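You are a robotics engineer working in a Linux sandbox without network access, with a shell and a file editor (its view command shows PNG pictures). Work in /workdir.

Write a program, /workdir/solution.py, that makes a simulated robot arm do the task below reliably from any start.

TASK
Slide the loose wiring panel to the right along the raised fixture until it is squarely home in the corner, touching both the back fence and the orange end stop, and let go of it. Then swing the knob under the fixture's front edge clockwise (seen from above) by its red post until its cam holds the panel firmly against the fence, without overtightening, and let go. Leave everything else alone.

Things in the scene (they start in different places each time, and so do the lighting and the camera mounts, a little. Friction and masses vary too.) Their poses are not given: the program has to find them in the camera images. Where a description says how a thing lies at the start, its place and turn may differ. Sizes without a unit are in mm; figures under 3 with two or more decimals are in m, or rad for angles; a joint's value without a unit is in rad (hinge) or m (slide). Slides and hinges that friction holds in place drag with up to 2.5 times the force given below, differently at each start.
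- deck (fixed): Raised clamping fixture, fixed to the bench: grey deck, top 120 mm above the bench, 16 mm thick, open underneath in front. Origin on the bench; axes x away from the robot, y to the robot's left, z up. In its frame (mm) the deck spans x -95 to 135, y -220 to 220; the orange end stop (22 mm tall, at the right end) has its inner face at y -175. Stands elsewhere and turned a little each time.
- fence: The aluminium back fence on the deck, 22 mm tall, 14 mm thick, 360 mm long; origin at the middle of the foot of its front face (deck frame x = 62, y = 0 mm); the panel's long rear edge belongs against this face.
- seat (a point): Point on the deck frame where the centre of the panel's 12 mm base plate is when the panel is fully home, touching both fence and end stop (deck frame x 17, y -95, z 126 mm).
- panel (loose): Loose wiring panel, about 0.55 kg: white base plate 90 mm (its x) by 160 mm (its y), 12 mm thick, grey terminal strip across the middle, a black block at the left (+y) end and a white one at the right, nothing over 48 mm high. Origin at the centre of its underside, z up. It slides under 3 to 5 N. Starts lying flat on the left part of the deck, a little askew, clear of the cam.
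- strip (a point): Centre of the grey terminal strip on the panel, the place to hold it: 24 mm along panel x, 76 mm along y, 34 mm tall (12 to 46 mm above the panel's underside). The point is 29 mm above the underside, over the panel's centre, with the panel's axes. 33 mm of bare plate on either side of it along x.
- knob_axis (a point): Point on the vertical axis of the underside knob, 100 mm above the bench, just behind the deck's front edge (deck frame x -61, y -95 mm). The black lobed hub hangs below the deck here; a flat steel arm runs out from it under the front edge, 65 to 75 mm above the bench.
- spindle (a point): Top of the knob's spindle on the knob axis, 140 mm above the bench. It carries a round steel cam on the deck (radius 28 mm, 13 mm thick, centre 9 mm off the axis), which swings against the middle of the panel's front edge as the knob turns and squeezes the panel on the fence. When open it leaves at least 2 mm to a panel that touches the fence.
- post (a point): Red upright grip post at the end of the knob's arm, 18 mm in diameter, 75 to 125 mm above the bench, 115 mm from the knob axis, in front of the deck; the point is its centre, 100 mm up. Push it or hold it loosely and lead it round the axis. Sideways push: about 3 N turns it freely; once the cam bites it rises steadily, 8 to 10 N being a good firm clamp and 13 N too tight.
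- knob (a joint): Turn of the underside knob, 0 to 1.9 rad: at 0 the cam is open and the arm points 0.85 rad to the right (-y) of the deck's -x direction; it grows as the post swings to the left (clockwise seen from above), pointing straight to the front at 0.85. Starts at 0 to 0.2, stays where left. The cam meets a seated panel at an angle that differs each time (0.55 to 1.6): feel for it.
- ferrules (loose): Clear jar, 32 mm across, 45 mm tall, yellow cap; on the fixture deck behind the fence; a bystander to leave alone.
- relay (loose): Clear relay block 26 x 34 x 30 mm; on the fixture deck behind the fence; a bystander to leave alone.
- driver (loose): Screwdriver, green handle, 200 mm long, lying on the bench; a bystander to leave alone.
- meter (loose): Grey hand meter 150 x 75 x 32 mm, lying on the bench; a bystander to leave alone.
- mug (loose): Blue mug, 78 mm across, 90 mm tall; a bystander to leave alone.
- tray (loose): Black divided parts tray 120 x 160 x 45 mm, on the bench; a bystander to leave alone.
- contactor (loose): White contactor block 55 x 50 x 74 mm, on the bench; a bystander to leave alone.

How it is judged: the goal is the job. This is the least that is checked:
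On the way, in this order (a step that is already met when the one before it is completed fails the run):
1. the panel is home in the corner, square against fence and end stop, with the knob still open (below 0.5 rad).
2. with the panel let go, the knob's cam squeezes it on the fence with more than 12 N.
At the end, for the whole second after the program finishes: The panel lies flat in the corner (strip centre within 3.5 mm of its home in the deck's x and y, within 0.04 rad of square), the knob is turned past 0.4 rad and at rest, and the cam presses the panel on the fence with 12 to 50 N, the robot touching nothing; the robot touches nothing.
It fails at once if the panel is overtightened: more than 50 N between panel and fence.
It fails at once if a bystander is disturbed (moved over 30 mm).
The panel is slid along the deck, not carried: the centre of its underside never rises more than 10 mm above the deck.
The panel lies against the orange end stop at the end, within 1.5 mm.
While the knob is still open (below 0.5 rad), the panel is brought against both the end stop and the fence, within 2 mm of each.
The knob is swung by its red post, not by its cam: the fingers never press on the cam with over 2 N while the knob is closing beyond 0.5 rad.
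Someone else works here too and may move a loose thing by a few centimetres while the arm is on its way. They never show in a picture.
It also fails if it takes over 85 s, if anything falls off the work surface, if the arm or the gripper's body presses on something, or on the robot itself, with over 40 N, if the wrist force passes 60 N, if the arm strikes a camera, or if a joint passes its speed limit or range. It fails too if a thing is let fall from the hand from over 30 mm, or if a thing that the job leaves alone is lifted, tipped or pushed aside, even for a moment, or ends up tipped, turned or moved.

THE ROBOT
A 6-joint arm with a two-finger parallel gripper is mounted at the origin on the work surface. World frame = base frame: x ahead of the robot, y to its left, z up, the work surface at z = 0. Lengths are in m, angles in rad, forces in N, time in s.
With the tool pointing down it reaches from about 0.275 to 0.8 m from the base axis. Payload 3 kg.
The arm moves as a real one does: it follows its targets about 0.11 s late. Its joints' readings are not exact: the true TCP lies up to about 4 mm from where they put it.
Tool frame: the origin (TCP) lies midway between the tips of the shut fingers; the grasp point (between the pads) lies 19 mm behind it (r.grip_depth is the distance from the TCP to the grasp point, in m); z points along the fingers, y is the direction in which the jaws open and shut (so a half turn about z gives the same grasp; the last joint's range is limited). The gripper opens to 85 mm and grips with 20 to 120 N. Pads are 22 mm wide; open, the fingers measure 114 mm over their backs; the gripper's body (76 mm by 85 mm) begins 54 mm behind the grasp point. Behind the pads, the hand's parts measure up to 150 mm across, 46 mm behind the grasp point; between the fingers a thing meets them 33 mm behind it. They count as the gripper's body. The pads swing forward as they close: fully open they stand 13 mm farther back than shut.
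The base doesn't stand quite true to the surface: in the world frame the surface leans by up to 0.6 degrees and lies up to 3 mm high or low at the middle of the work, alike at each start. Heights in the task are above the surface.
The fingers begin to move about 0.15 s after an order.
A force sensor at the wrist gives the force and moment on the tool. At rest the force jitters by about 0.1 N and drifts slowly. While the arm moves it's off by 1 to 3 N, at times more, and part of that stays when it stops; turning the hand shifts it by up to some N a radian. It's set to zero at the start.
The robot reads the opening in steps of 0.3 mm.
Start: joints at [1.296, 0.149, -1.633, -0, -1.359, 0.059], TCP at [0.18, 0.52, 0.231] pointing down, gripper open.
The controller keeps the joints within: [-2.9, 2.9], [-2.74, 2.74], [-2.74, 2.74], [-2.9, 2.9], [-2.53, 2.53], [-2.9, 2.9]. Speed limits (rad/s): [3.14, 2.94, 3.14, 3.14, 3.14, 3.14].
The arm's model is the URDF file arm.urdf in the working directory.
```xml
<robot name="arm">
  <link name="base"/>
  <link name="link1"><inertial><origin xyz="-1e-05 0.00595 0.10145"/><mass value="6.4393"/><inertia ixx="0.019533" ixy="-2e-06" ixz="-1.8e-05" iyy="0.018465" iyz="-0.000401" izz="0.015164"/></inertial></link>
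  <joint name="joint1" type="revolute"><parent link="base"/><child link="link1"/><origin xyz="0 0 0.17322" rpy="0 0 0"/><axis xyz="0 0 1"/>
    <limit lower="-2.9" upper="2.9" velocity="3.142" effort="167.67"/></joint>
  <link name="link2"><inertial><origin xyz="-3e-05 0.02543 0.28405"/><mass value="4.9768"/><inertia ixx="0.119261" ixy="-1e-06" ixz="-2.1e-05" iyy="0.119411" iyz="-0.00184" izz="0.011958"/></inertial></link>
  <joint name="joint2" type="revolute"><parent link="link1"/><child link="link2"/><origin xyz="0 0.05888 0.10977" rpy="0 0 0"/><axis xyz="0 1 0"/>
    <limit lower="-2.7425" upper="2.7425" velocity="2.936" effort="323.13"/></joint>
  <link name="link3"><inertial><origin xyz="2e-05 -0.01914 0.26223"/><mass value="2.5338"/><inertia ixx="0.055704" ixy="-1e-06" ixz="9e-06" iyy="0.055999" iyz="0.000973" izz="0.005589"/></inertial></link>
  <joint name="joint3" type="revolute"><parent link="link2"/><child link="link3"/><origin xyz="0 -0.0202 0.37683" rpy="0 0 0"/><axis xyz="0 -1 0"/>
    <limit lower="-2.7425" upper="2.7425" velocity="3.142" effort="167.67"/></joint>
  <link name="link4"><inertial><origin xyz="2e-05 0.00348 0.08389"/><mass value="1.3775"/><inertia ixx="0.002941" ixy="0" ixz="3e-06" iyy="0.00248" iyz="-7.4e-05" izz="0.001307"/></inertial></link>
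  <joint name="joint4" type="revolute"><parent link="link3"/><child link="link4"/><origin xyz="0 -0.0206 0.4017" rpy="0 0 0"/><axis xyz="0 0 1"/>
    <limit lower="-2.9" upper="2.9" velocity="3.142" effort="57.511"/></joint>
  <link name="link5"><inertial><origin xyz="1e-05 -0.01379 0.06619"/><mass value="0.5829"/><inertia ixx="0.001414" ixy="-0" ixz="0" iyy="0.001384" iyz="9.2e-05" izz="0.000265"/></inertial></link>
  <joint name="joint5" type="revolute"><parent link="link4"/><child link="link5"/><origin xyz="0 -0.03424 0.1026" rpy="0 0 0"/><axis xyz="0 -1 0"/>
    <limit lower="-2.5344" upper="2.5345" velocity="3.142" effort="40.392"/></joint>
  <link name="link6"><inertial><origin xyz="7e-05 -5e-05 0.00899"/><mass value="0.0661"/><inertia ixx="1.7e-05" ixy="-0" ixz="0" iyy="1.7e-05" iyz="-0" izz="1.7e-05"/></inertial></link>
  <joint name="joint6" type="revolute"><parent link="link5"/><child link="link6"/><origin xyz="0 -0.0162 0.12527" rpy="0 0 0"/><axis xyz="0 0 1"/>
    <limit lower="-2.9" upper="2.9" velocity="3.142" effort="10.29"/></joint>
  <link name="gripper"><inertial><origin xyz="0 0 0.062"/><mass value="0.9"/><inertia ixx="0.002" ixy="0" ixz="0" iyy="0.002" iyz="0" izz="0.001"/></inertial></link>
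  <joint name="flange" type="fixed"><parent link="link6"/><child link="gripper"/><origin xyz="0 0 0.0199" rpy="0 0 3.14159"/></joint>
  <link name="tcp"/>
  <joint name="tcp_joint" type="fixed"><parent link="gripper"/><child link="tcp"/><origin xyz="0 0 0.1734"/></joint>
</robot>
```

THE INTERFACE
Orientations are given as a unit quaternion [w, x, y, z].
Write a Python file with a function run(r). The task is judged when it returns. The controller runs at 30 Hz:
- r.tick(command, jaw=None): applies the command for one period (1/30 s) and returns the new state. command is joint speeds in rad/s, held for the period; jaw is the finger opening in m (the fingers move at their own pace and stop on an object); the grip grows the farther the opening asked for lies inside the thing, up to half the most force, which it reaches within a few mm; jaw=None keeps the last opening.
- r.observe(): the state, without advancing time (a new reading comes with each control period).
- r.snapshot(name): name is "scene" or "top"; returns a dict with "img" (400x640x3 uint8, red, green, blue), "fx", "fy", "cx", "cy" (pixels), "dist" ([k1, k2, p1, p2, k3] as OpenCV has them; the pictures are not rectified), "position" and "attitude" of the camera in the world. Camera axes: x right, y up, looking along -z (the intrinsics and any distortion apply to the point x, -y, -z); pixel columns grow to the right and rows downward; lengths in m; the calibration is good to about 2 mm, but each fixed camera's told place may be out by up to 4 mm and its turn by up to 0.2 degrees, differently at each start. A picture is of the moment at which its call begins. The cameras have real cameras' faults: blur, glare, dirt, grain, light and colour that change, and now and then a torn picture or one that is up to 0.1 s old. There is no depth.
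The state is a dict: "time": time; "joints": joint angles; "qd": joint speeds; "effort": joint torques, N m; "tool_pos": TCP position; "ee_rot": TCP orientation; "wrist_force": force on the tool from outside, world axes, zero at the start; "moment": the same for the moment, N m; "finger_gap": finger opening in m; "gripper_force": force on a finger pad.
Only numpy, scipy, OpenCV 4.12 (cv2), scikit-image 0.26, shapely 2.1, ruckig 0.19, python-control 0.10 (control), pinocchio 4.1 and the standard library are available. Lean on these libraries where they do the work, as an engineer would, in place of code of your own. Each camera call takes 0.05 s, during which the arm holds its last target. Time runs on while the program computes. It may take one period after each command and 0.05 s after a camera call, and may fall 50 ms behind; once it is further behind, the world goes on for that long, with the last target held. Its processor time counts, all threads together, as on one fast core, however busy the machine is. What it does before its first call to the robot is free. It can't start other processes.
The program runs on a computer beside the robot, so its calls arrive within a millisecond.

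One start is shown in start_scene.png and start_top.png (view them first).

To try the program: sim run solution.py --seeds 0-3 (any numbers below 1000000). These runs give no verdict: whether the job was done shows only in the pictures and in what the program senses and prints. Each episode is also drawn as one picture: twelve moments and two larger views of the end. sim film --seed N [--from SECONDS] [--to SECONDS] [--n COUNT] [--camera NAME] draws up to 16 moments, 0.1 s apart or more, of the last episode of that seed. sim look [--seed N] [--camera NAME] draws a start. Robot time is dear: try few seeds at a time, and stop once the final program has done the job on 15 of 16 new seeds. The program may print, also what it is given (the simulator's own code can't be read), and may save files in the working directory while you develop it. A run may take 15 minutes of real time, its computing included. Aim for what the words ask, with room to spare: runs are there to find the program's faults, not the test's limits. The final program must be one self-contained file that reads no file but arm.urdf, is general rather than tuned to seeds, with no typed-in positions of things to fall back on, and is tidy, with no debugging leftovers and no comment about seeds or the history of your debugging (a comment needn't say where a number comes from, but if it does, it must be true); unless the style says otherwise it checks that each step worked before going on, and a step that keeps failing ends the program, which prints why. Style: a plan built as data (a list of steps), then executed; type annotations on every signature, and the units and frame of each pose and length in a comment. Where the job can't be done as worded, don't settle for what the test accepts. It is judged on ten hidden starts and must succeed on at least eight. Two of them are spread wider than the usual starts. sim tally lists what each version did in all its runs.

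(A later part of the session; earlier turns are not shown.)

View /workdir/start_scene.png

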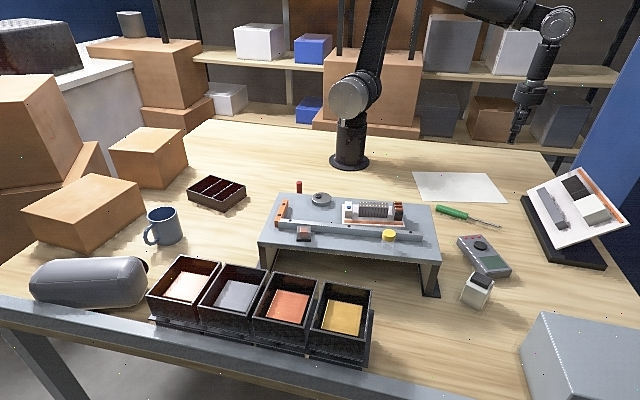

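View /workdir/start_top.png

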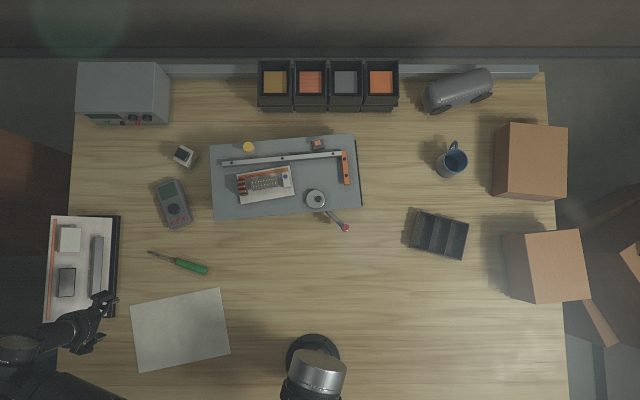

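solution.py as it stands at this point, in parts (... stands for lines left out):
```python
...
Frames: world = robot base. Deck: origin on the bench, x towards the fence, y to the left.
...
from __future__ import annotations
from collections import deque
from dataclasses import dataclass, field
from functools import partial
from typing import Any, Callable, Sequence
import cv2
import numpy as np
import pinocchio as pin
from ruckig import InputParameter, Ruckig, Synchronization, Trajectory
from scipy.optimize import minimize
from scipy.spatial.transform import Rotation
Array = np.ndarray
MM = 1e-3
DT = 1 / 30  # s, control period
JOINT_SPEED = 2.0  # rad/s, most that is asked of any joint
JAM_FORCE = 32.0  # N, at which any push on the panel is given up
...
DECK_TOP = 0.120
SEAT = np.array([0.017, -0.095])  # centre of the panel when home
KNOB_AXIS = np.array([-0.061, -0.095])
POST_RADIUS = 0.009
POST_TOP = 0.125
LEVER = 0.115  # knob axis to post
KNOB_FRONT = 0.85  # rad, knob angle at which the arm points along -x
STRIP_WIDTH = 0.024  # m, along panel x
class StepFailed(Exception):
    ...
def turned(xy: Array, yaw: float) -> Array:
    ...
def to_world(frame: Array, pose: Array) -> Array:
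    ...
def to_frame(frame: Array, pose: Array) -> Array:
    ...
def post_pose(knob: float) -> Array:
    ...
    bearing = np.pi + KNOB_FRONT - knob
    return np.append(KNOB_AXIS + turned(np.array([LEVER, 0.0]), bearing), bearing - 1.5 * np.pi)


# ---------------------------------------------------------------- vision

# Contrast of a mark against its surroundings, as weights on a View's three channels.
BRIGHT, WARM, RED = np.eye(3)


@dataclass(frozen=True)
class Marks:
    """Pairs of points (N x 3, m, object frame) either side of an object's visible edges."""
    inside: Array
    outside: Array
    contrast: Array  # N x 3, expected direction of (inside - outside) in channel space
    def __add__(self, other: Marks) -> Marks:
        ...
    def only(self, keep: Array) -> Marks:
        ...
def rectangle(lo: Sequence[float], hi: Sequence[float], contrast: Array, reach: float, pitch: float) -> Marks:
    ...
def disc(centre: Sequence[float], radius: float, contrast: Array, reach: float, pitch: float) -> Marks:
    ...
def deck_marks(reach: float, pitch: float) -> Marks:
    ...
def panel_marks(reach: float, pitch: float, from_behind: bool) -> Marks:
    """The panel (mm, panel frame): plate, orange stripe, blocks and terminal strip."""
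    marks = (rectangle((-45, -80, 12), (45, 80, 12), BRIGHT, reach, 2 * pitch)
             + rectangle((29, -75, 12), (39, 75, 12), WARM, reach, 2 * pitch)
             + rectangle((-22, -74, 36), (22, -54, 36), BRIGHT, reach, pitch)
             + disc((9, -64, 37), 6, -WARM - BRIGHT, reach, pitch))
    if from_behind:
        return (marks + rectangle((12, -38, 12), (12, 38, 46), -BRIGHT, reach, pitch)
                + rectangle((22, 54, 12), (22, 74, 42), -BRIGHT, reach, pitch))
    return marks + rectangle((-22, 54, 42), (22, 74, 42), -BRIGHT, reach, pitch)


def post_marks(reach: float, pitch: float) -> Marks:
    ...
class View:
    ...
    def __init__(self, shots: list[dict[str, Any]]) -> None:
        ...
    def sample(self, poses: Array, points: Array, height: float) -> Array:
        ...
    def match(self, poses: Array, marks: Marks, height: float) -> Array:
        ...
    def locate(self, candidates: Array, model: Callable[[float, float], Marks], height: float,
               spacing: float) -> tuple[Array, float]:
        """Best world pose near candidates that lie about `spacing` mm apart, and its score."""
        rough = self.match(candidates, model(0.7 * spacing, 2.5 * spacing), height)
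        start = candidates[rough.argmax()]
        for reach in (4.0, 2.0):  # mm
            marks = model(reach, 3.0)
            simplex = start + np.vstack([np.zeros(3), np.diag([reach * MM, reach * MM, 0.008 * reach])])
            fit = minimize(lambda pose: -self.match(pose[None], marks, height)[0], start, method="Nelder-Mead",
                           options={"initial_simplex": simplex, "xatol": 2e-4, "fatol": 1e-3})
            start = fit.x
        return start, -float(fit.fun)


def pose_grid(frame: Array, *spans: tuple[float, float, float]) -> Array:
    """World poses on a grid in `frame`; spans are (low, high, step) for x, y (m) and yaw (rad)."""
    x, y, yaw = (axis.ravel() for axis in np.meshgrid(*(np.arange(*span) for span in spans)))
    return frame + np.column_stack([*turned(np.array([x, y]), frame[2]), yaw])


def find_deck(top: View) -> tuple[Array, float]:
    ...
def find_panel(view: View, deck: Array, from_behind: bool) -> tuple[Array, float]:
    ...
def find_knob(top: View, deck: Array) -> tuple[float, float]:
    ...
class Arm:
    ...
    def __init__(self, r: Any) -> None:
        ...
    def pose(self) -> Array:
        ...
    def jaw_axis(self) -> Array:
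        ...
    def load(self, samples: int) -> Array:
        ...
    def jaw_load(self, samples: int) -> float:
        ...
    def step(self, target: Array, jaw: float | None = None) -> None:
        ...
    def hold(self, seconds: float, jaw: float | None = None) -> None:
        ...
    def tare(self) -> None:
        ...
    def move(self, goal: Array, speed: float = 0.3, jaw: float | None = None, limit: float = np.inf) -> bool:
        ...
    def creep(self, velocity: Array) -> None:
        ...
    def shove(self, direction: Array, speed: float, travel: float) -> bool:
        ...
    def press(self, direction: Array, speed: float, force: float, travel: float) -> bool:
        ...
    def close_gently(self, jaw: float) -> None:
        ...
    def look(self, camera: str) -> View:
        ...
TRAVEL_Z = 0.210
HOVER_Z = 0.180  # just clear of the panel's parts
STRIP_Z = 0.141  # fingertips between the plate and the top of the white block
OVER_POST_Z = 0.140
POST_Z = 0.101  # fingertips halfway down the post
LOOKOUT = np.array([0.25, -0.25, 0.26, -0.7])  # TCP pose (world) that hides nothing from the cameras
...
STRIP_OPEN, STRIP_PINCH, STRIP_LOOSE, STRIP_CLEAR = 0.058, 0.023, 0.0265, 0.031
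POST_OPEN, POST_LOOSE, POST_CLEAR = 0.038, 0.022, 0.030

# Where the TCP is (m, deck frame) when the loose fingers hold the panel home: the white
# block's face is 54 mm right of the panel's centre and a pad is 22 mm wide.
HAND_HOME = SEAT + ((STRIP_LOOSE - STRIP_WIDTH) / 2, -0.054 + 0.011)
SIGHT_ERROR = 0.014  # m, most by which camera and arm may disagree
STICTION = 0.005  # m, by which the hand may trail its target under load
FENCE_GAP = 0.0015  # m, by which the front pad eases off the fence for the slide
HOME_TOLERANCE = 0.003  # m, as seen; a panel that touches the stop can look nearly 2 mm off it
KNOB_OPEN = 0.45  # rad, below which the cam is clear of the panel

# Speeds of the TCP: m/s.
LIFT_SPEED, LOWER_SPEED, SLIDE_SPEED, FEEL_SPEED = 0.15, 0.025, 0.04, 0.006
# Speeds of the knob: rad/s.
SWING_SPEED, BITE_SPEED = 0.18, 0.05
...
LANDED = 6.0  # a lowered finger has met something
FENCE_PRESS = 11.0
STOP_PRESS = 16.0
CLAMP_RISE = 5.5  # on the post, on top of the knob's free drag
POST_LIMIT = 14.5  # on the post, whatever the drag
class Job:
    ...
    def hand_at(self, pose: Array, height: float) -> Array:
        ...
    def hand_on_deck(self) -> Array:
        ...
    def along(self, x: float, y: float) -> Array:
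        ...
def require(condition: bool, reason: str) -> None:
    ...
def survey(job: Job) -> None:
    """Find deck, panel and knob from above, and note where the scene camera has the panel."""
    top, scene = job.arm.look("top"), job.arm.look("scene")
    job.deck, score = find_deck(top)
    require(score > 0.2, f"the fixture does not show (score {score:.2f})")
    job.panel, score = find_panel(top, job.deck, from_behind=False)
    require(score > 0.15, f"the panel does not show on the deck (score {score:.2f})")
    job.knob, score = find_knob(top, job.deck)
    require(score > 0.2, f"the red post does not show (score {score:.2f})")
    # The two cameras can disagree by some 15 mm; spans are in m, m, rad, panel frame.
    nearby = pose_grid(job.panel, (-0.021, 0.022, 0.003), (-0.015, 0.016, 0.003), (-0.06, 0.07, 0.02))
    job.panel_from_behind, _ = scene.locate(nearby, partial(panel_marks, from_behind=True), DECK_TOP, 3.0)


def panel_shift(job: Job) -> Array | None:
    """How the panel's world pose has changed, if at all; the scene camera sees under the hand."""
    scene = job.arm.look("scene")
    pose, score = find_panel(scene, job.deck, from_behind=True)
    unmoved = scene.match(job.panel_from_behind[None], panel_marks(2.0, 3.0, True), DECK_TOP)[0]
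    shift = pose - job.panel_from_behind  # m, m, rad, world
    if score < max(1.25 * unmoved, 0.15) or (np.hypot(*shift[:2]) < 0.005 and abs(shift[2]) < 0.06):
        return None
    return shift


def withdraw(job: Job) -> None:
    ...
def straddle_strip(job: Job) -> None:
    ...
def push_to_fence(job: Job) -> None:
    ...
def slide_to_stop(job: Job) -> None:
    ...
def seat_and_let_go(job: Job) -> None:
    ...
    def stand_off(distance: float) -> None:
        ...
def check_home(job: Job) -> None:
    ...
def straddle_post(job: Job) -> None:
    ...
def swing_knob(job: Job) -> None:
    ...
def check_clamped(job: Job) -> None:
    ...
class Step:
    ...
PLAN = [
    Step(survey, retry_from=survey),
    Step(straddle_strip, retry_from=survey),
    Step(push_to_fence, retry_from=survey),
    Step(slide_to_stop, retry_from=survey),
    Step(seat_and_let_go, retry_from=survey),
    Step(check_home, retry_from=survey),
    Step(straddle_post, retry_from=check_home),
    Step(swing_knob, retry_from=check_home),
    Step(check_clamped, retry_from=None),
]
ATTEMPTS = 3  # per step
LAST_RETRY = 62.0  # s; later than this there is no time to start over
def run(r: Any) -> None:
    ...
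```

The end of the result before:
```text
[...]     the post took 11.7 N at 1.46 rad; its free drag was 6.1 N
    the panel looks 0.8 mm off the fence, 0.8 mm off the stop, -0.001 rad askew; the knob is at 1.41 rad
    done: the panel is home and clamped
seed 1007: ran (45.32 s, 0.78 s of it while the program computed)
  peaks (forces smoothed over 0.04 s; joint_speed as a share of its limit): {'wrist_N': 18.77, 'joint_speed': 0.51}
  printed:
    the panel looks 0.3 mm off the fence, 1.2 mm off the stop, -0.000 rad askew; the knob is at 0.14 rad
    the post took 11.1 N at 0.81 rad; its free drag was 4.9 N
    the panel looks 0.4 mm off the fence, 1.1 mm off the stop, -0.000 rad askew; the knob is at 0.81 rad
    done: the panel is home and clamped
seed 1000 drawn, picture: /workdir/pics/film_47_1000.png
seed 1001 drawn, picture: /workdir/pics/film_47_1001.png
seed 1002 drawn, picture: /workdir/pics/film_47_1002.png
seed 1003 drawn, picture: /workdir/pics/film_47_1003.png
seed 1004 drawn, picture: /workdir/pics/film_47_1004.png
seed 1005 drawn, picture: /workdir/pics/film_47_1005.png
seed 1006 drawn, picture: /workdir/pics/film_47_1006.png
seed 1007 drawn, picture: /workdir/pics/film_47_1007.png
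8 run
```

```bash
cd /workdir; cat solution.py dev/trace.py dev/log.py > dev/x.py; sim run dev/x.py --seeds 1000 | tee /tmp/o.txt; L=$(grep LOG /tmp/o.txt | awk '{print $2}'); python - $L <<'E'
import sys,pickle,cv2,numpy as np
L,S=pickle.load(open(sys.argv[1],'rb')); T=[s[2]['img'] for s in S if s[0]=='top'][-6:]
im=[cv2.resize(t[110:240,240:420,::-1],None,fx=3,fy=3,interpolation=cv2.INTER_CUBIC) for t in T]
cv2.imwrite('/tmp/a.png',np.vstack([np.hstack(im[:3]),np.hstack(im[3:])]))
E
```

View /tmp/a.png

View /workdir/pics/film_47_1000.png

```text
seed 1000: ran (46.53 s, 1.03 s of it while the program computed)
  peaks (forces smoothed over 0.04 s; joint_speed as a share of its limit): {'wrist_N': 18.17, 'joint_speed': 0.55}
  printed:
      deck [ 0.589  0.045 -0.119] panel [-4. 62. 59.] knob 0.1
      [8.2 straddle_strip] [-3.3 61.5 58.2] [-0.   0.1 -0.1] off [0. 0. 0.]
      [12.0 push_to_fence] [17.8 62.2  1. ] [-15.    2.9   6.5] off [-0.5  0.   0. ]
      [19.7 slide_to_stop] [  16.6 -137.1    2.5] [-3.3 17.7  0.5] off [-0.5  0.9  0. ]
      [24.8 seat_and_let_go] [  16.7 -127.1   -0.3] [ 0.2  0.  -0.2] off [-0.5  0.9  0. ]
    the panel looks 0.7 mm off the fence, 0.4 mm off the stop, 0.000 rad askew; the knob is at 0.09 rad
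      [27.8 check_home] [-300.5 -333.2 -580.5] [ 0.1  0.1 -0.1] off [-0.5  0.9  0. ]
      [34.2 straddle_post] [-144.5 -173.2 -810.7] [ 0.7 -0.8  0.2] off [-0.5  0.9  0. ]
    the post took 8.8 N at 0.92 rad; its free drag was 3.2 N
      [40.9 swing_knob] [ -176.8   -89.6 -1605.1] [-0.3 -0.1 -0. ] off [-0.5  0.9  0. ]
      [44.1 check_clamped] [-301.3 -333.1 -581.6] [ 0.2  0.2 -0.1] off [-0.5  0.9  0. ]
    check_clamped failed: the panel looks 3.2 mm off the fence, 0.4 mm off the stop, 0.055 rad askew
    giving up: the panel looks 3.2 mm off the fence, 0.4 mm off the stop, 0.055 rad askew
    LOG data/log_22055390.pkl
seed 1000 drawn, picture: /workdir/pics/film_48_1000.png
1 run
```

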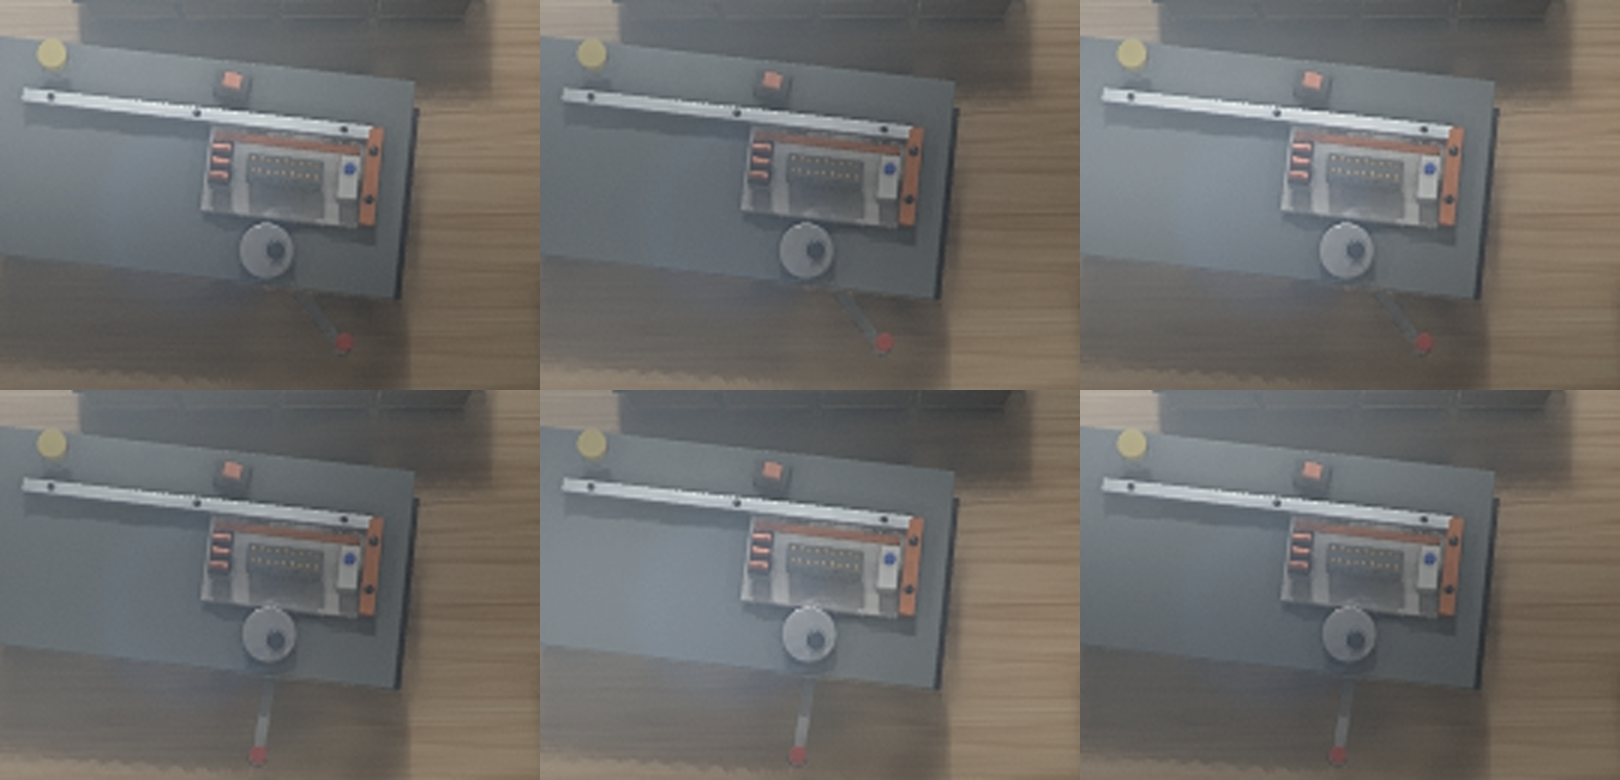

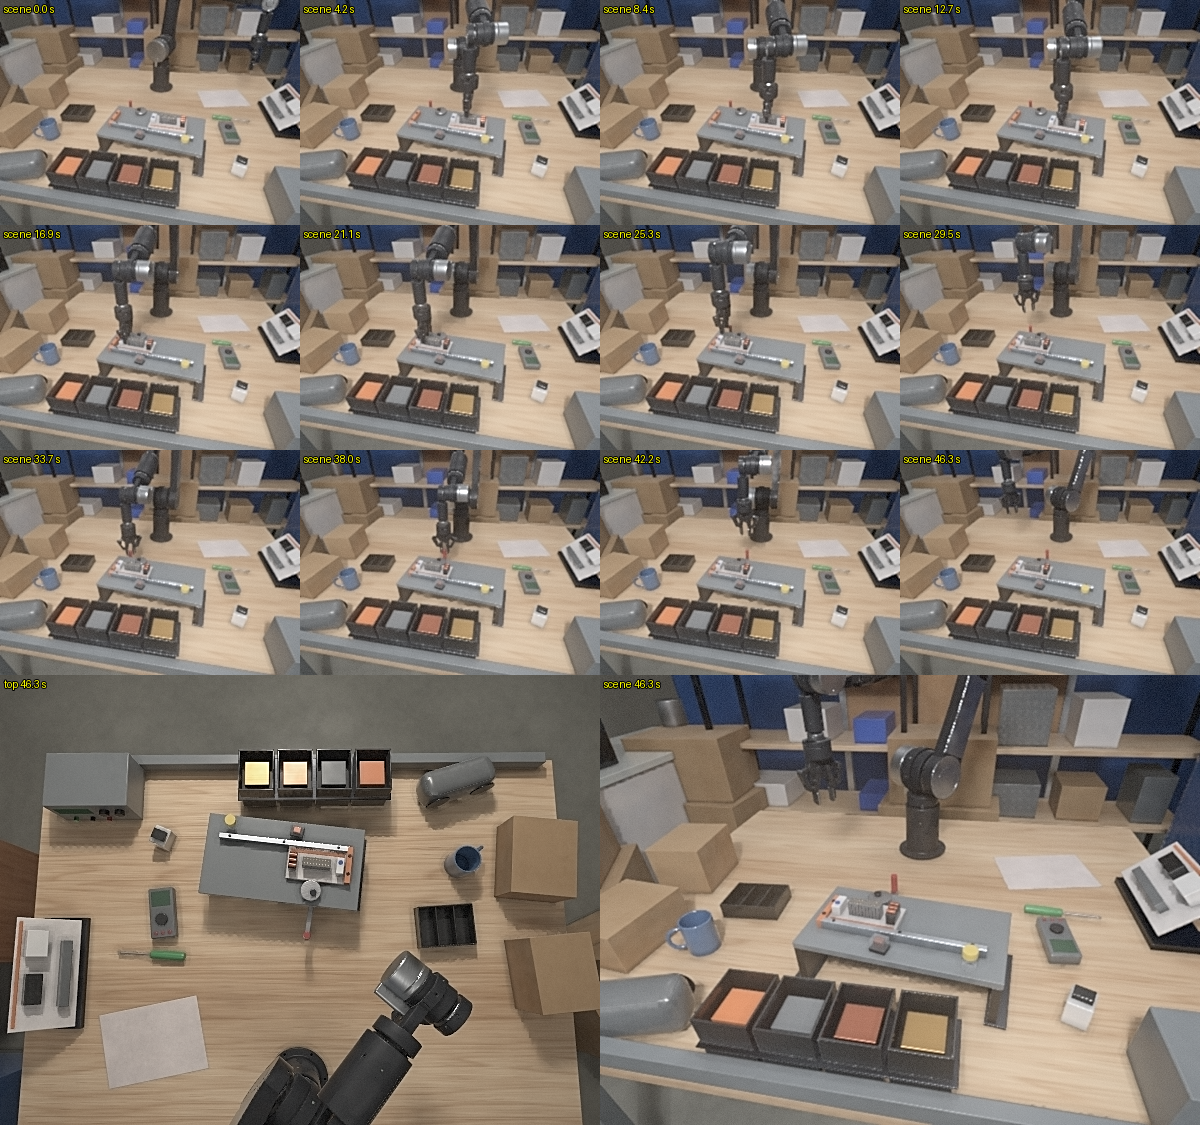

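```bash
cd /workdir; cp solution.py dev/old.py; python - <<'E'
s=open('solution.py').read()
def R(a,b):
    global s
    assert a in s,a
    s=s.replace(a,b)
R('''    marks = (rectangle((-45, -80, 12), (45, 80, 12), BRIGHT, reach, 2 * pitch)
             + rectangle((29, -75, 12), (39, 75, 12), WARM, reach, 2 * pitch)''','''    plate = rectangle((-45, -80, 12), (45, 80, 12), BRIGHT, reach, 2 * pitch)
    on_deck = (plate.outside[:, 0] < 0.045) & (plate.outside[:, 1] > -0.080)  # fence and stop may adjoin the rest
    marks = (plate.only(on_deck)
             + rectangle((29, -75, 12), (39, 75, 12), WARM, reach, pitch)''')
a=s.index('        rough = self.match(');b=s.index('def pose_grid')
s=s[:a]+'''        rough = self.match(candidates, model(0.7 * spacing, 2.5 * spacing), height)
        pose = candidates[rough.argmax()]
        shifts = (-0.009, 0.010, 0.003)  # m, object frame
        nearby = pose_grid(pose, shifts, shifts, (-0.075, 0.08, 0.015))
        pose = nearby[self.match(nearby, model(3.0, 4.0), height).argmax()]
        marks = model(2.0, 3.0)
        simplex = pose + np.vstack([np.zeros(3), np.diag([0.002, 0.002, 0.012])])  # m, m, rad
        fit = minimize(lambda trial: -self.match(trial[None], marks, height)[0], pose, method="Nelder-Mead",
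                       options={"initial_simplex": simplex, "xatol": 2e-4, "fatol": 1e-3})
        return fit.x, -float(fit.fun)


'''+s[b:]
open('solution.py','w').write(s)
E
cat > dev/stress.py <<'E'
import sys,pickle,glob; sys.path.insert(0,'.')
import numpy as np,cv2,importlib
from multiprocessing import Pool
np.set_printoptions(suppress=True,linewidth=200,precision=1)
def degrade(sh,rng):
    k=rng.uniform(.35,.8); veil=rng.uniform(20,70); sig=rng.uniform(.3,1.); nz=rng.uniform(2,7); tint=rng.uniform(.85,1.15,3)
    return [dict(s,img=np.clip(cv2.GaussianBlur(s['img'].astype(np.float32),(0,0),sig)*k*tint+veil+rng.normal(0,nz,s['img'].shape),0,255).astype(np.uint8)) for s in sh]
def job(n):
    cv2.setNumThreads(1); M=importlib.import_module(sys.argv[1]); rng=np.random.default_rng(0)
    d=pickle.load(open(n,'rb')); out=[]
    if isinstance(d,dict): G=[('top',d['top'][:3]),('scene',d['scene'][:3])]
    else: S=d[1]; G=[(S[i][0],[s[2] for s in S[i:i+3]]) for i in range(0,len(S),3)]
    D=None
    for c,sh in G:
        v=M.View(sh); w=M.View(degrade(sh,rng))
        if c=='top':
            D,sd=M.find_deck(v); P,sp=M.find_panel(v,D,False); D2,sd2=M.find_deck(w); P2,sp2=M.find_panel(w,D2,False)
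            k,sk=M.find_knob(v,D); k2,sk2=M.find_knob(w,D2)
            out.append(('top',n,M.to_frame(D,P),M.to_frame(D2,P2),D2-D,[sd,sp,sk,sd2,sp2,sk2],k2-k))
        else:
            Q,s=M.find_panel(v,D,True); Q2,s2=M.find_panel(w,D,True); out.append(('scene',n,Q-P,Q2-Q,[s,s2]))
    return out
if __name__=='__main__':
    fs=sorted(glob.glob('data/s*.pkl'))+[f for f in sorted(glob.glob('data/log*.pkl')) if f>'data/log_208']
    R=sum(Pool(4).map(job,fs),[]); T=[r for r in R if r[0]=='top']; S=[r for r in R if r[0]=='scene']
    H=[r for r in T if r[2][1]<-.08]
    for i in(2,3):
        e=np.array([r[i]-[.017,-.095,0] for r in H])*1e3; print('home',len(e),'mean',e.mean(0),'min',e.min(0),'max',e.max(0))
    print('panel degraded diff max',np.abs([r[3]-r[2] for r in T]).max(0)*1e3,'deck',np.abs([r[4] for r in T]).max(0)*1e3,'knob',max(abs(r[6]) for r in T))
    print('min scores',(np.min([r[5] for r in T],0)*100), np.min([r[4] for r in S],0)*100)
    e=np.abs([r[2] for r in S])*1e3; print('scene-top',len(S),np.sort(e,0)[-4:].tolist().__repr__()[:0],np.sort(e,0)[-3:]); e=np.abs([r[3] for r in S])*1e3; print('scene degraded',np.sort(e,0)[-4:])
E
for m in old solution; do echo == $m; OMP_NUM_THREADS=1 python dev/stress.py $m; done
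```

```text
== old
home 28 mean [-0.7  1.   2.3] min [-3.2  0.3 -6.6] max [-0.1  1.8 54.7]
home 28 mean [-0.7  1.   5.6] min [-3.6  0.1 -5.2] max [-0.1  1.7 56.3]
panel degraded diff max [ 1.4  0.5 40.6] deck [0.2 0.5 1.5] knob 0.020000000000000018
min scores [29.3 17.6 37.4 17.6 10.5 23.3] [22.8 11.3]
scene-top 94  [[12.8  6.4 41.2]
 [12.8  6.4 41.5]
 [12.8  8.1 48.9]]
scene degraded [[ 0.8  0.7 11.7]
 [ 0.8  0.8 14.8]
 [ 0.8  0.8 20.8]
 [ 0.9  0.9 22.7]]
== solution
home 28 mean [-0.2  0.7  0.5] min [-0.6  0.  -5.2] max [0.4 1.3 5. ]
home 28 mean [-0.1  0.9  1. ] min [-0.7 -0.1 -6.1] max [0.6 1.5 9.2]
panel degraded diff max [0.3 0.7 6.3] deck [0.4 0.4 1.9] knob 0.015000000000000013
min scores [29.2 21.7 37.4 17.5 15.7 23.3] [24.4 10.6]
scene-top 94  [[12.7  6.6 29.2]
 [12.7  6.6 29.2]
 [12.7  8.3 31.4]]
scene degraded [[ 0.6  0.9 14.7]
 [ 0.7  1.1 16.5]
 [ 2.7  1.2 79.1]
 [ 2.9  1.3 86.6]]
```

```bash
cd /workdir; python - <<'E'
s=open('solution.py').read()
def R(a,b):
    global s
    assert a in s,a
    s=s.replace(a,b)
R('require(score > 0.2, f"the fix','require(score > MIN_SCORE, f"the fix'); R('require(score > 0.15,','require(score > MIN_SCORE,'); R('require(score > 0.2,','require(score > MIN_SCORE,')
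R('''    if score < max(1.25 * unmoved, 0.15) or (np.hypot(*shift[:2]) < 0.005 and abs(shift[2]) < 0.06):''','''    if score < max(1.25 * unmoved, MIN_SCORE) or (np.hypot(*shift[:2]) < 0.006 and abs(shift[2]) < 0.12):''')
R('BRIGHT, WARM, RED = np.eye(3)\n','BRIGHT, WARM, RED = np.eye(3)\nMIN_SCORE = 0.12  # a weaker match counts as not seen\n')
R('0.003  # m, as seen; a panel that touches the stop can look nearly 2 mm off it','0.0025  # m, as seen; a panel that touches the stop can look over 1 mm off it')
open('solution.py','w').write(s)
E
awk 'length>120' solution.py; sim run solution.py --seeds 1000 | grep -v drawn; sim run solution.py --seeds 2000-2007 | grep -v drawn
```

```text
seed 1000: ran (45.87 s, 1.0 s of it while the program computed)
  peaks (forces smoothed over 0.04 s; joint_speed as a share of its limit): {'wrist_N': 19.46, 'joint_speed': 0.55}
  printed:
    the panel looks -0.3 mm off the fence, 0.5 mm off the stop, -0.004 rad askew; the knob is at 0.10 rad
    the post took 9.6 N at 0.93 rad; its free drag was 3.1 N
    the panel looks -0.6 mm off the fence, 0.5 mm off the stop, -0.005 rad askew; the knob is at 0.90 rad
    done: the panel is home and clamped
1 run
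seed 2000: ran (50.08 s, 0.68 s of it while the program computed)
  peaks (forces smoothed over 0.04 s; joint_speed as a share of its limit): {'wrist_N': 20.5, 'joint_speed': 0.5}
  printed:
    the panel looks 0.1 mm off the fence, 1.1 mm off the stop, 0.002 rad askew; the knob is at 0.05 rad
    the post took 11.6 N at 1.58 rad; its free drag was 5.8 N
    the panel looks 0.1 mm off the fence, 1.0 mm off the stop, 0.000 rad askew; the knob is at 1.53 rad
    done: the panel is home and clamped
seed 2001: ran (47.21 s, 0.68 s of it while the program computed)
  peaks (forces smoothed over 0.04 s; joint_speed as a share of its limit): {'wrist_N': 20.16, 'joint_speed': 0.4}
  printed:
    the panel looks 0.3 mm off the fence, 1.4 mm off the stop, 0.007 rad askew; the knob is at 0.18 rad
    the post took 11.4 N at 0.94 rad; its free drag was 5.6 N
    the panel looks -0.3 mm off the fence, 1.2 mm off the stop, -0.000 rad askew; the knob is at 0.93 rad
    done: the panel is home and clamped
seed 2002: ran (49.47 s, 0.43 s of it while the program computed)
  peaks (forces smoothed over 0.04 s; joint_speed as a share of its limit): {'wrist_N': 19.87, 'joint_speed': 0.41}
  printed:
    the panel looks 0.2 mm off the fence, 1.3 mm off the stop, -0.000 rad askew; the knob is at 0.12 rad
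    the post took 11.1 N at 1.45 rad; its free drag was 5.6 N
    the panel looks -0.1 mm off the fence, 1.2 mm off the stop, 0.000 rad askew; the knob is at 1.41 rad
    done: the panel is home and clamped
seed 2003: ran (49.53 s, 0.6 s of it while the program computed)
  peaks (forces smoothed over 0.04 s; joint_speed as a share of its limit): {'wrist_N': 20.81, 'joint_speed': 0.46}
  printed:
    the panel looks 0.0 mm off the fence, 0.7 mm off the stop, 0.004 rad askew; the knob is at 0.05 rad
    the post took 11.6 N at 1.45 rad; its free drag was 6.0 N
    the panel looks -0.2 mm off the fence, 0.7 mm off the stop, 0.001 rad askew; the knob is at 1.41 rad
    done: the panel is home and clamped
seed 2004: ran (49.58 s, 0.68 s of it while the program computed)
  peaks (forces smoothed over 0.04 s; joint_speed as a share of its limit): {'wrist_N': 20.82, 'joint_speed': 0.39}
  printed:
    the panel looks 1.1 mm off the fence, 0.9 mm off the stop, 0.004 rad askew; the knob is at 0.04 rad
    the post took 9.3 N at 1.36 rad; its free drag was 3.5 N
    the panel looks 0.4 mm off the fence, 0.5 mm off the stop, 0.000 rad askew; the knob is at 1.34 rad
    done: the panel is home and clamped
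seed 2005: ran (49.98 s, 0.65 s of it while the program computed)
  peaks (forces smoothed over 0.04 s; joint_speed as a share of its limit): {'wrist_N': 19.6, 'joint_speed': 0.51}
  printed:
    the panel looks -0.1 mm off the fence, 0.3 mm off the stop, 0.000 rad askew; the knob is at 0.18 rad
    the post took 10.8 N at 1.42 rad; its free drag was 4.8 N
    the panel looks -0.3 mm off the fence, 0.4 mm off the stop, -0.001 rad askew; the knob is at 1.40 rad
    done: the panel is home and clamped
seed 2006: ran (49.53 s, 0.77 s of it while the program computed)
  peaks (forces smoothed over 0.04 s; joint_speed as a share of its limit): {'wrist_N': 20.72, 'joint_speed': 0.45}
  printed:
    the panel looks 0.2 mm off the fence, 0.8 mm off the stop, 0.007 rad askew; the knob is at 0.17 rad
    the post took 11.0 N at 1.32 rad; its free drag was 5.1 N
    the panel looks 0.1 mm off the fence, 0.7 mm off the stop, 0.005 rad askew; the knob is at 1.29 rad
    done: the panel is home and clamped
seed 2007: ran (47.29 s, 0.66 s of it while the program computed)
  peaks (forces smoothed over 0.04 s; joint_speed as a share of its limit): {'wrist_N': 20.47, 'joint_speed': 0.49}
  printed:
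    the panel looks 0.5 mm off the fence, 0.2 mm off the stop, 0.002 rad askew; the knob is at 0.03 rad
    the post took 12.0 N at 0.94 rad; its free drag was 5.7 N
    the panel looks 0.1 mm off the fence, 0.4 mm off the stop, 0.001 rad askew; the knob is at 0.93 rad
    done: the panel is home and clamped
8 run
```

```bash
cd /workdir; sim run solution.py --seeds 2008-2015 | grep -v drawn; sim tally solution.py; python - <<'E'
import cv2,glob,numpy as np
ims=[]
for s in range(2000,2016):
    im=cv2.imread(sorted(glob.glob(f'/workdir/pics/film_*_{s}.png'))[-1])[675+100:675+290,150:450]
    im=cv2.resize(im,None,fx=1.35,fy=1.35,interpolation=cv2.INTER_CUBIC); cv2.putText(im,str(s),(5,20),0,.6,(0,255,255),2); ims.append(im)
cv2.imwrite('/tmp/a.png',np.vstack([np.hstack(ims[k:k+4]) for k in range(0,16,4)]))
E
```

View /tmp/a.png

```text
seed 2008: ran (48.21 s, 1.04 s of it while the program computed)
  peaks (forces smoothed over 0.04 s; joint_speed as a share of its limit): {'wrist_N': 17.98, 'joint_speed': 0.53}
  printed:
    the panel looks 0.1 mm off the fence, 0.9 mm off the stop, 0.002 rad askew; the knob is at 0.09 rad
    the post took 10.5 N at 0.97 rad; its free drag was 4.8 N
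    the panel looks -0.1 mm off the fence, 0.9 mm off the stop, 0.002 rad askew; the knob is at 0.93 rad
    done: the panel is home and clamped
seed 2009: ran (49.44 s, 0.88 s of it while the program computed)
  peaks (forces smoothed over 0.04 s; joint_speed as a share of its limit): {'wrist_N': 20.1, 'joint_speed': 0.51}
  printed:
    the panel looks -0.5 mm off the fence, 0.4 mm off the stop, 0.003 rad askew; the knob is at 0.02 rad
    the post took 8.5 N at 1.19 rad; its free drag was 3.0 N
    the panel looks -0.8 mm off the fence, 0.3 mm off the stop, -0.001 rad askew; the knob is at 1.16 rad
    done: the panel is home and clamped
seed 2010: ran (48.89 s, 0.72 s of it while the program computed)
  peaks (forces smoothed over 0.04 s; joint_speed as a share of its limit): {'wrist_N': 19.84, 'joint_speed': 0.62}
  printed:
    the panel looks 0.2 mm off the fence, 0.9 mm off the stop, 0.001 rad askew; the knob is at 0.06 rad
    the post took 10.7 N at 1.18 rad; its free drag was 4.6 N
    the panel looks 0.1 mm off the fence, 0.8 mm off the stop, 0.000 rad askew; the knob is at 1.15 rad
    done: the panel is home and clamped
seed 2011: ran (48.63 s, 0.8 s of it while the program computed)
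  peaks (forces smoothed over 0.04 s; joint_speed as a share of its limit): {'wrist_N': 18.49, 'joint_speed': 0.45}
  printed:
    the panel looks 0.2 mm off the fence, 0.4 mm off the stop, 0.003 rad askew; the knob is at 0.07 rad
    the post took 11.1 N at 1.35 rad; its free drag was 5.0 N
    the panel looks 0.1 mm off the fence, 0.5 mm off the stop, 0.004 rad askew; the knob is at 1.32 rad
    done: the panel is home and clamped
seed 2012: ran (48.15 s, 0.65 s of it while the program computed)
  peaks (forces smoothed over 0.04 s; joint_speed as a share of its limit): {'wrist_N': 19.01, 'joint_speed': 0.47}
  printed:
    the panel looks 0.3 mm off the fence, 0.9 mm off the stop, -0.003 rad askew; the knob is at 0.05 rad
    the post took 8.4 N at 1.35 rad; its free drag was 2.9 N
    the panel looks -0.2 mm off the fence, 0.8 mm off the stop, -0.001 rad askew; the knob is at 1.32 rad
    done: the panel is home and clamped
seed 2013: ran (48.64 s, 0.81 s of it while the program computed)
  peaks (forces smoothed over 0.04 s; joint_speed as a share of its limit): {'wrist_N': 19.06, 'joint_speed': 0.41}
  printed:
    the panel looks -0.3 mm off the fence, 0.2 mm off the stop, 0.002 rad askew; the knob is at 0.20 rad
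    the post took 8.7 N at 1.31 rad; its free drag was 3.1 N
    the panel looks -0.5 mm off the fence, 0.3 mm off the stop, 0.001 rad askew; the knob is at 1.29 rad
    done: the panel is home and clamped
seed 2014: ran (47.24 s, 0.74 s of it while the program computed)
  peaks (forces smoothed over 0.04 s; joint_speed as a share of its limit): {'wrist_N': 18.62, 'joint_speed': 0.62}
  printed:
    the panel looks -0.3 mm off the fence, 0.0 mm off the stop, -0.003 rad askew; the knob is at 0.09 rad
    the post took 10.3 N at 1.03 rad; its free drag was 5.0 N
    the panel looks -0.3 mm off the fence, -0.0 mm off the stop, -0.002 rad askew; the knob is at 1.00 rad
    done: the panel is home and clamped
seed 2015: ran (45.8 s, 1.2 s of it while the program computed)
  peaks (forces smoothed over 0.04 s; joint_speed as a share of its limit): {'wrist_N': 20.48, 'joint_speed': 0.54}
  printed:
    the panel looks 0.1 mm off the fence, 0.1 mm off the stop, -0.002 rad askew; the knob is at 0.10 rad
    the post took 9.4 N at 0.88 rad; its free drag was 3.8 N
    the panel looks -0.1 mm off the fence, 0.0 mm off the stop, -0.002 rad askew; the knob is at 0.87 rad
    done: the panel is home and clamped
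8 run
version 1, dev/cap.py: 20 runs, on seeds 0-19; peak wrist force 0 N, highest fall 0 mm, largest shift of a thing to be left alone 0 mm
version 2, dev/x.py: 1 runs, on seeds 0; peak wrist force 19 N, highest fall 0 mm, largest shift of a thing to be left alone 0 mm
version 3, dev/x.py: 1 runs, on seeds 0; peak wrist force 26 N, highest fall 0 mm, largest shift of a thing to be left alone 0 mm
version 4, dev/x.py: 3 runs, on seeds 0-2; peak wrist force 36 N, highest fall 0 mm, largest shift of a thing to be left alone 0 mm
version 5, dev/x.py: 4 runs, on seeds 0-3; peak wrist force 38 N, highest fall 0 mm, largest shift of a thing to be left alone 0 mm
version 6, dev/x.py: 2 runs, on seeds 1-2; peak wrist force 35 N, highest fall 0 mm, largest shift of a thing to be left alone 0 mm
version 7, dev/x.py: 6 runs, on seeds 4-9; peak wrist force 22 N, highest fall 0 mm, largest shift of a thing to be left alone 0 mm
version 8, dev/x.py: 1 runs, on seeds 18; peak wrist force 19 N, highest fall 0 mm, largest shift of a thing to be left alone 0 mm
version 9, dev/x.py: 1 runs, on seeds 9; peak wrist force 30 N, highest fall 0 mm, largest shift of a thing to be left alone 0 mm
version 10, solution.py: 8 runs, on seeds 1000-1007; peak wrist force 25 N, highest fall 0 mm, largest shift of a thing to be left alone 0 mm
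version 11, dev/x.py: 1 runs, on seeds 1000; peak wrist force 18 N, highest fall 0 mm, largest shift of a thing to be left alone 0 mm
version 12, solution.py as it stands: 17 runs, on seeds 1000,2000-2015; peak wrist force 21 N, highest fall 0 mm, largest shift of a thing to be left alone 0 mm
```

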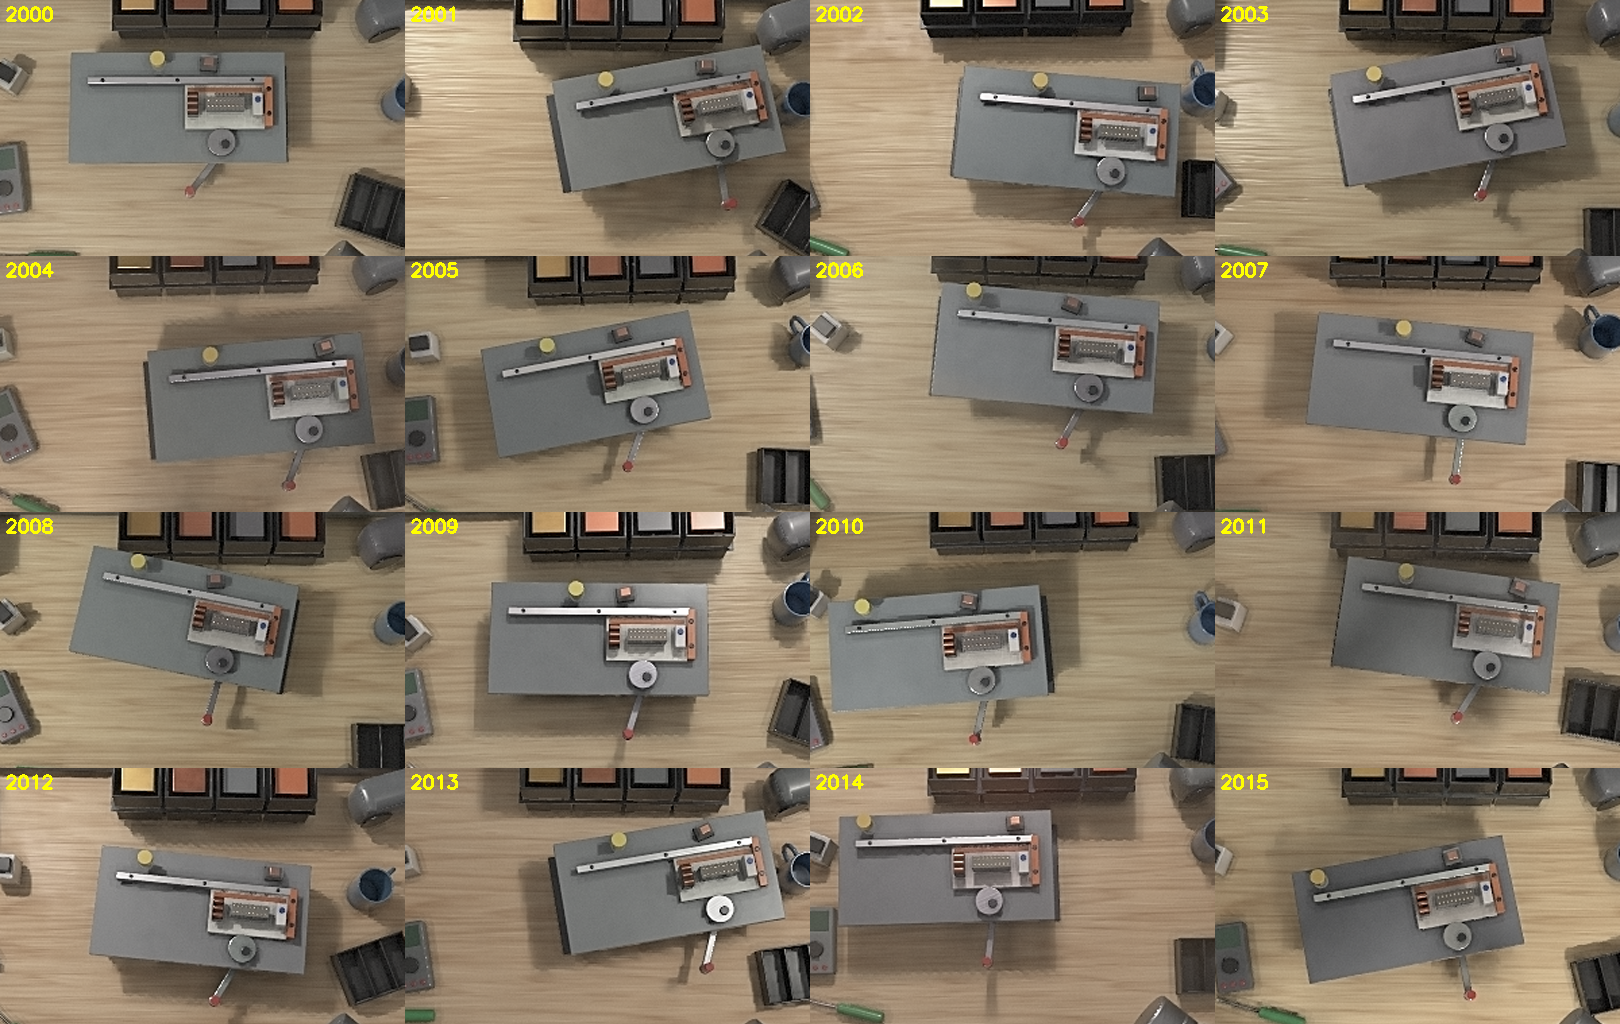

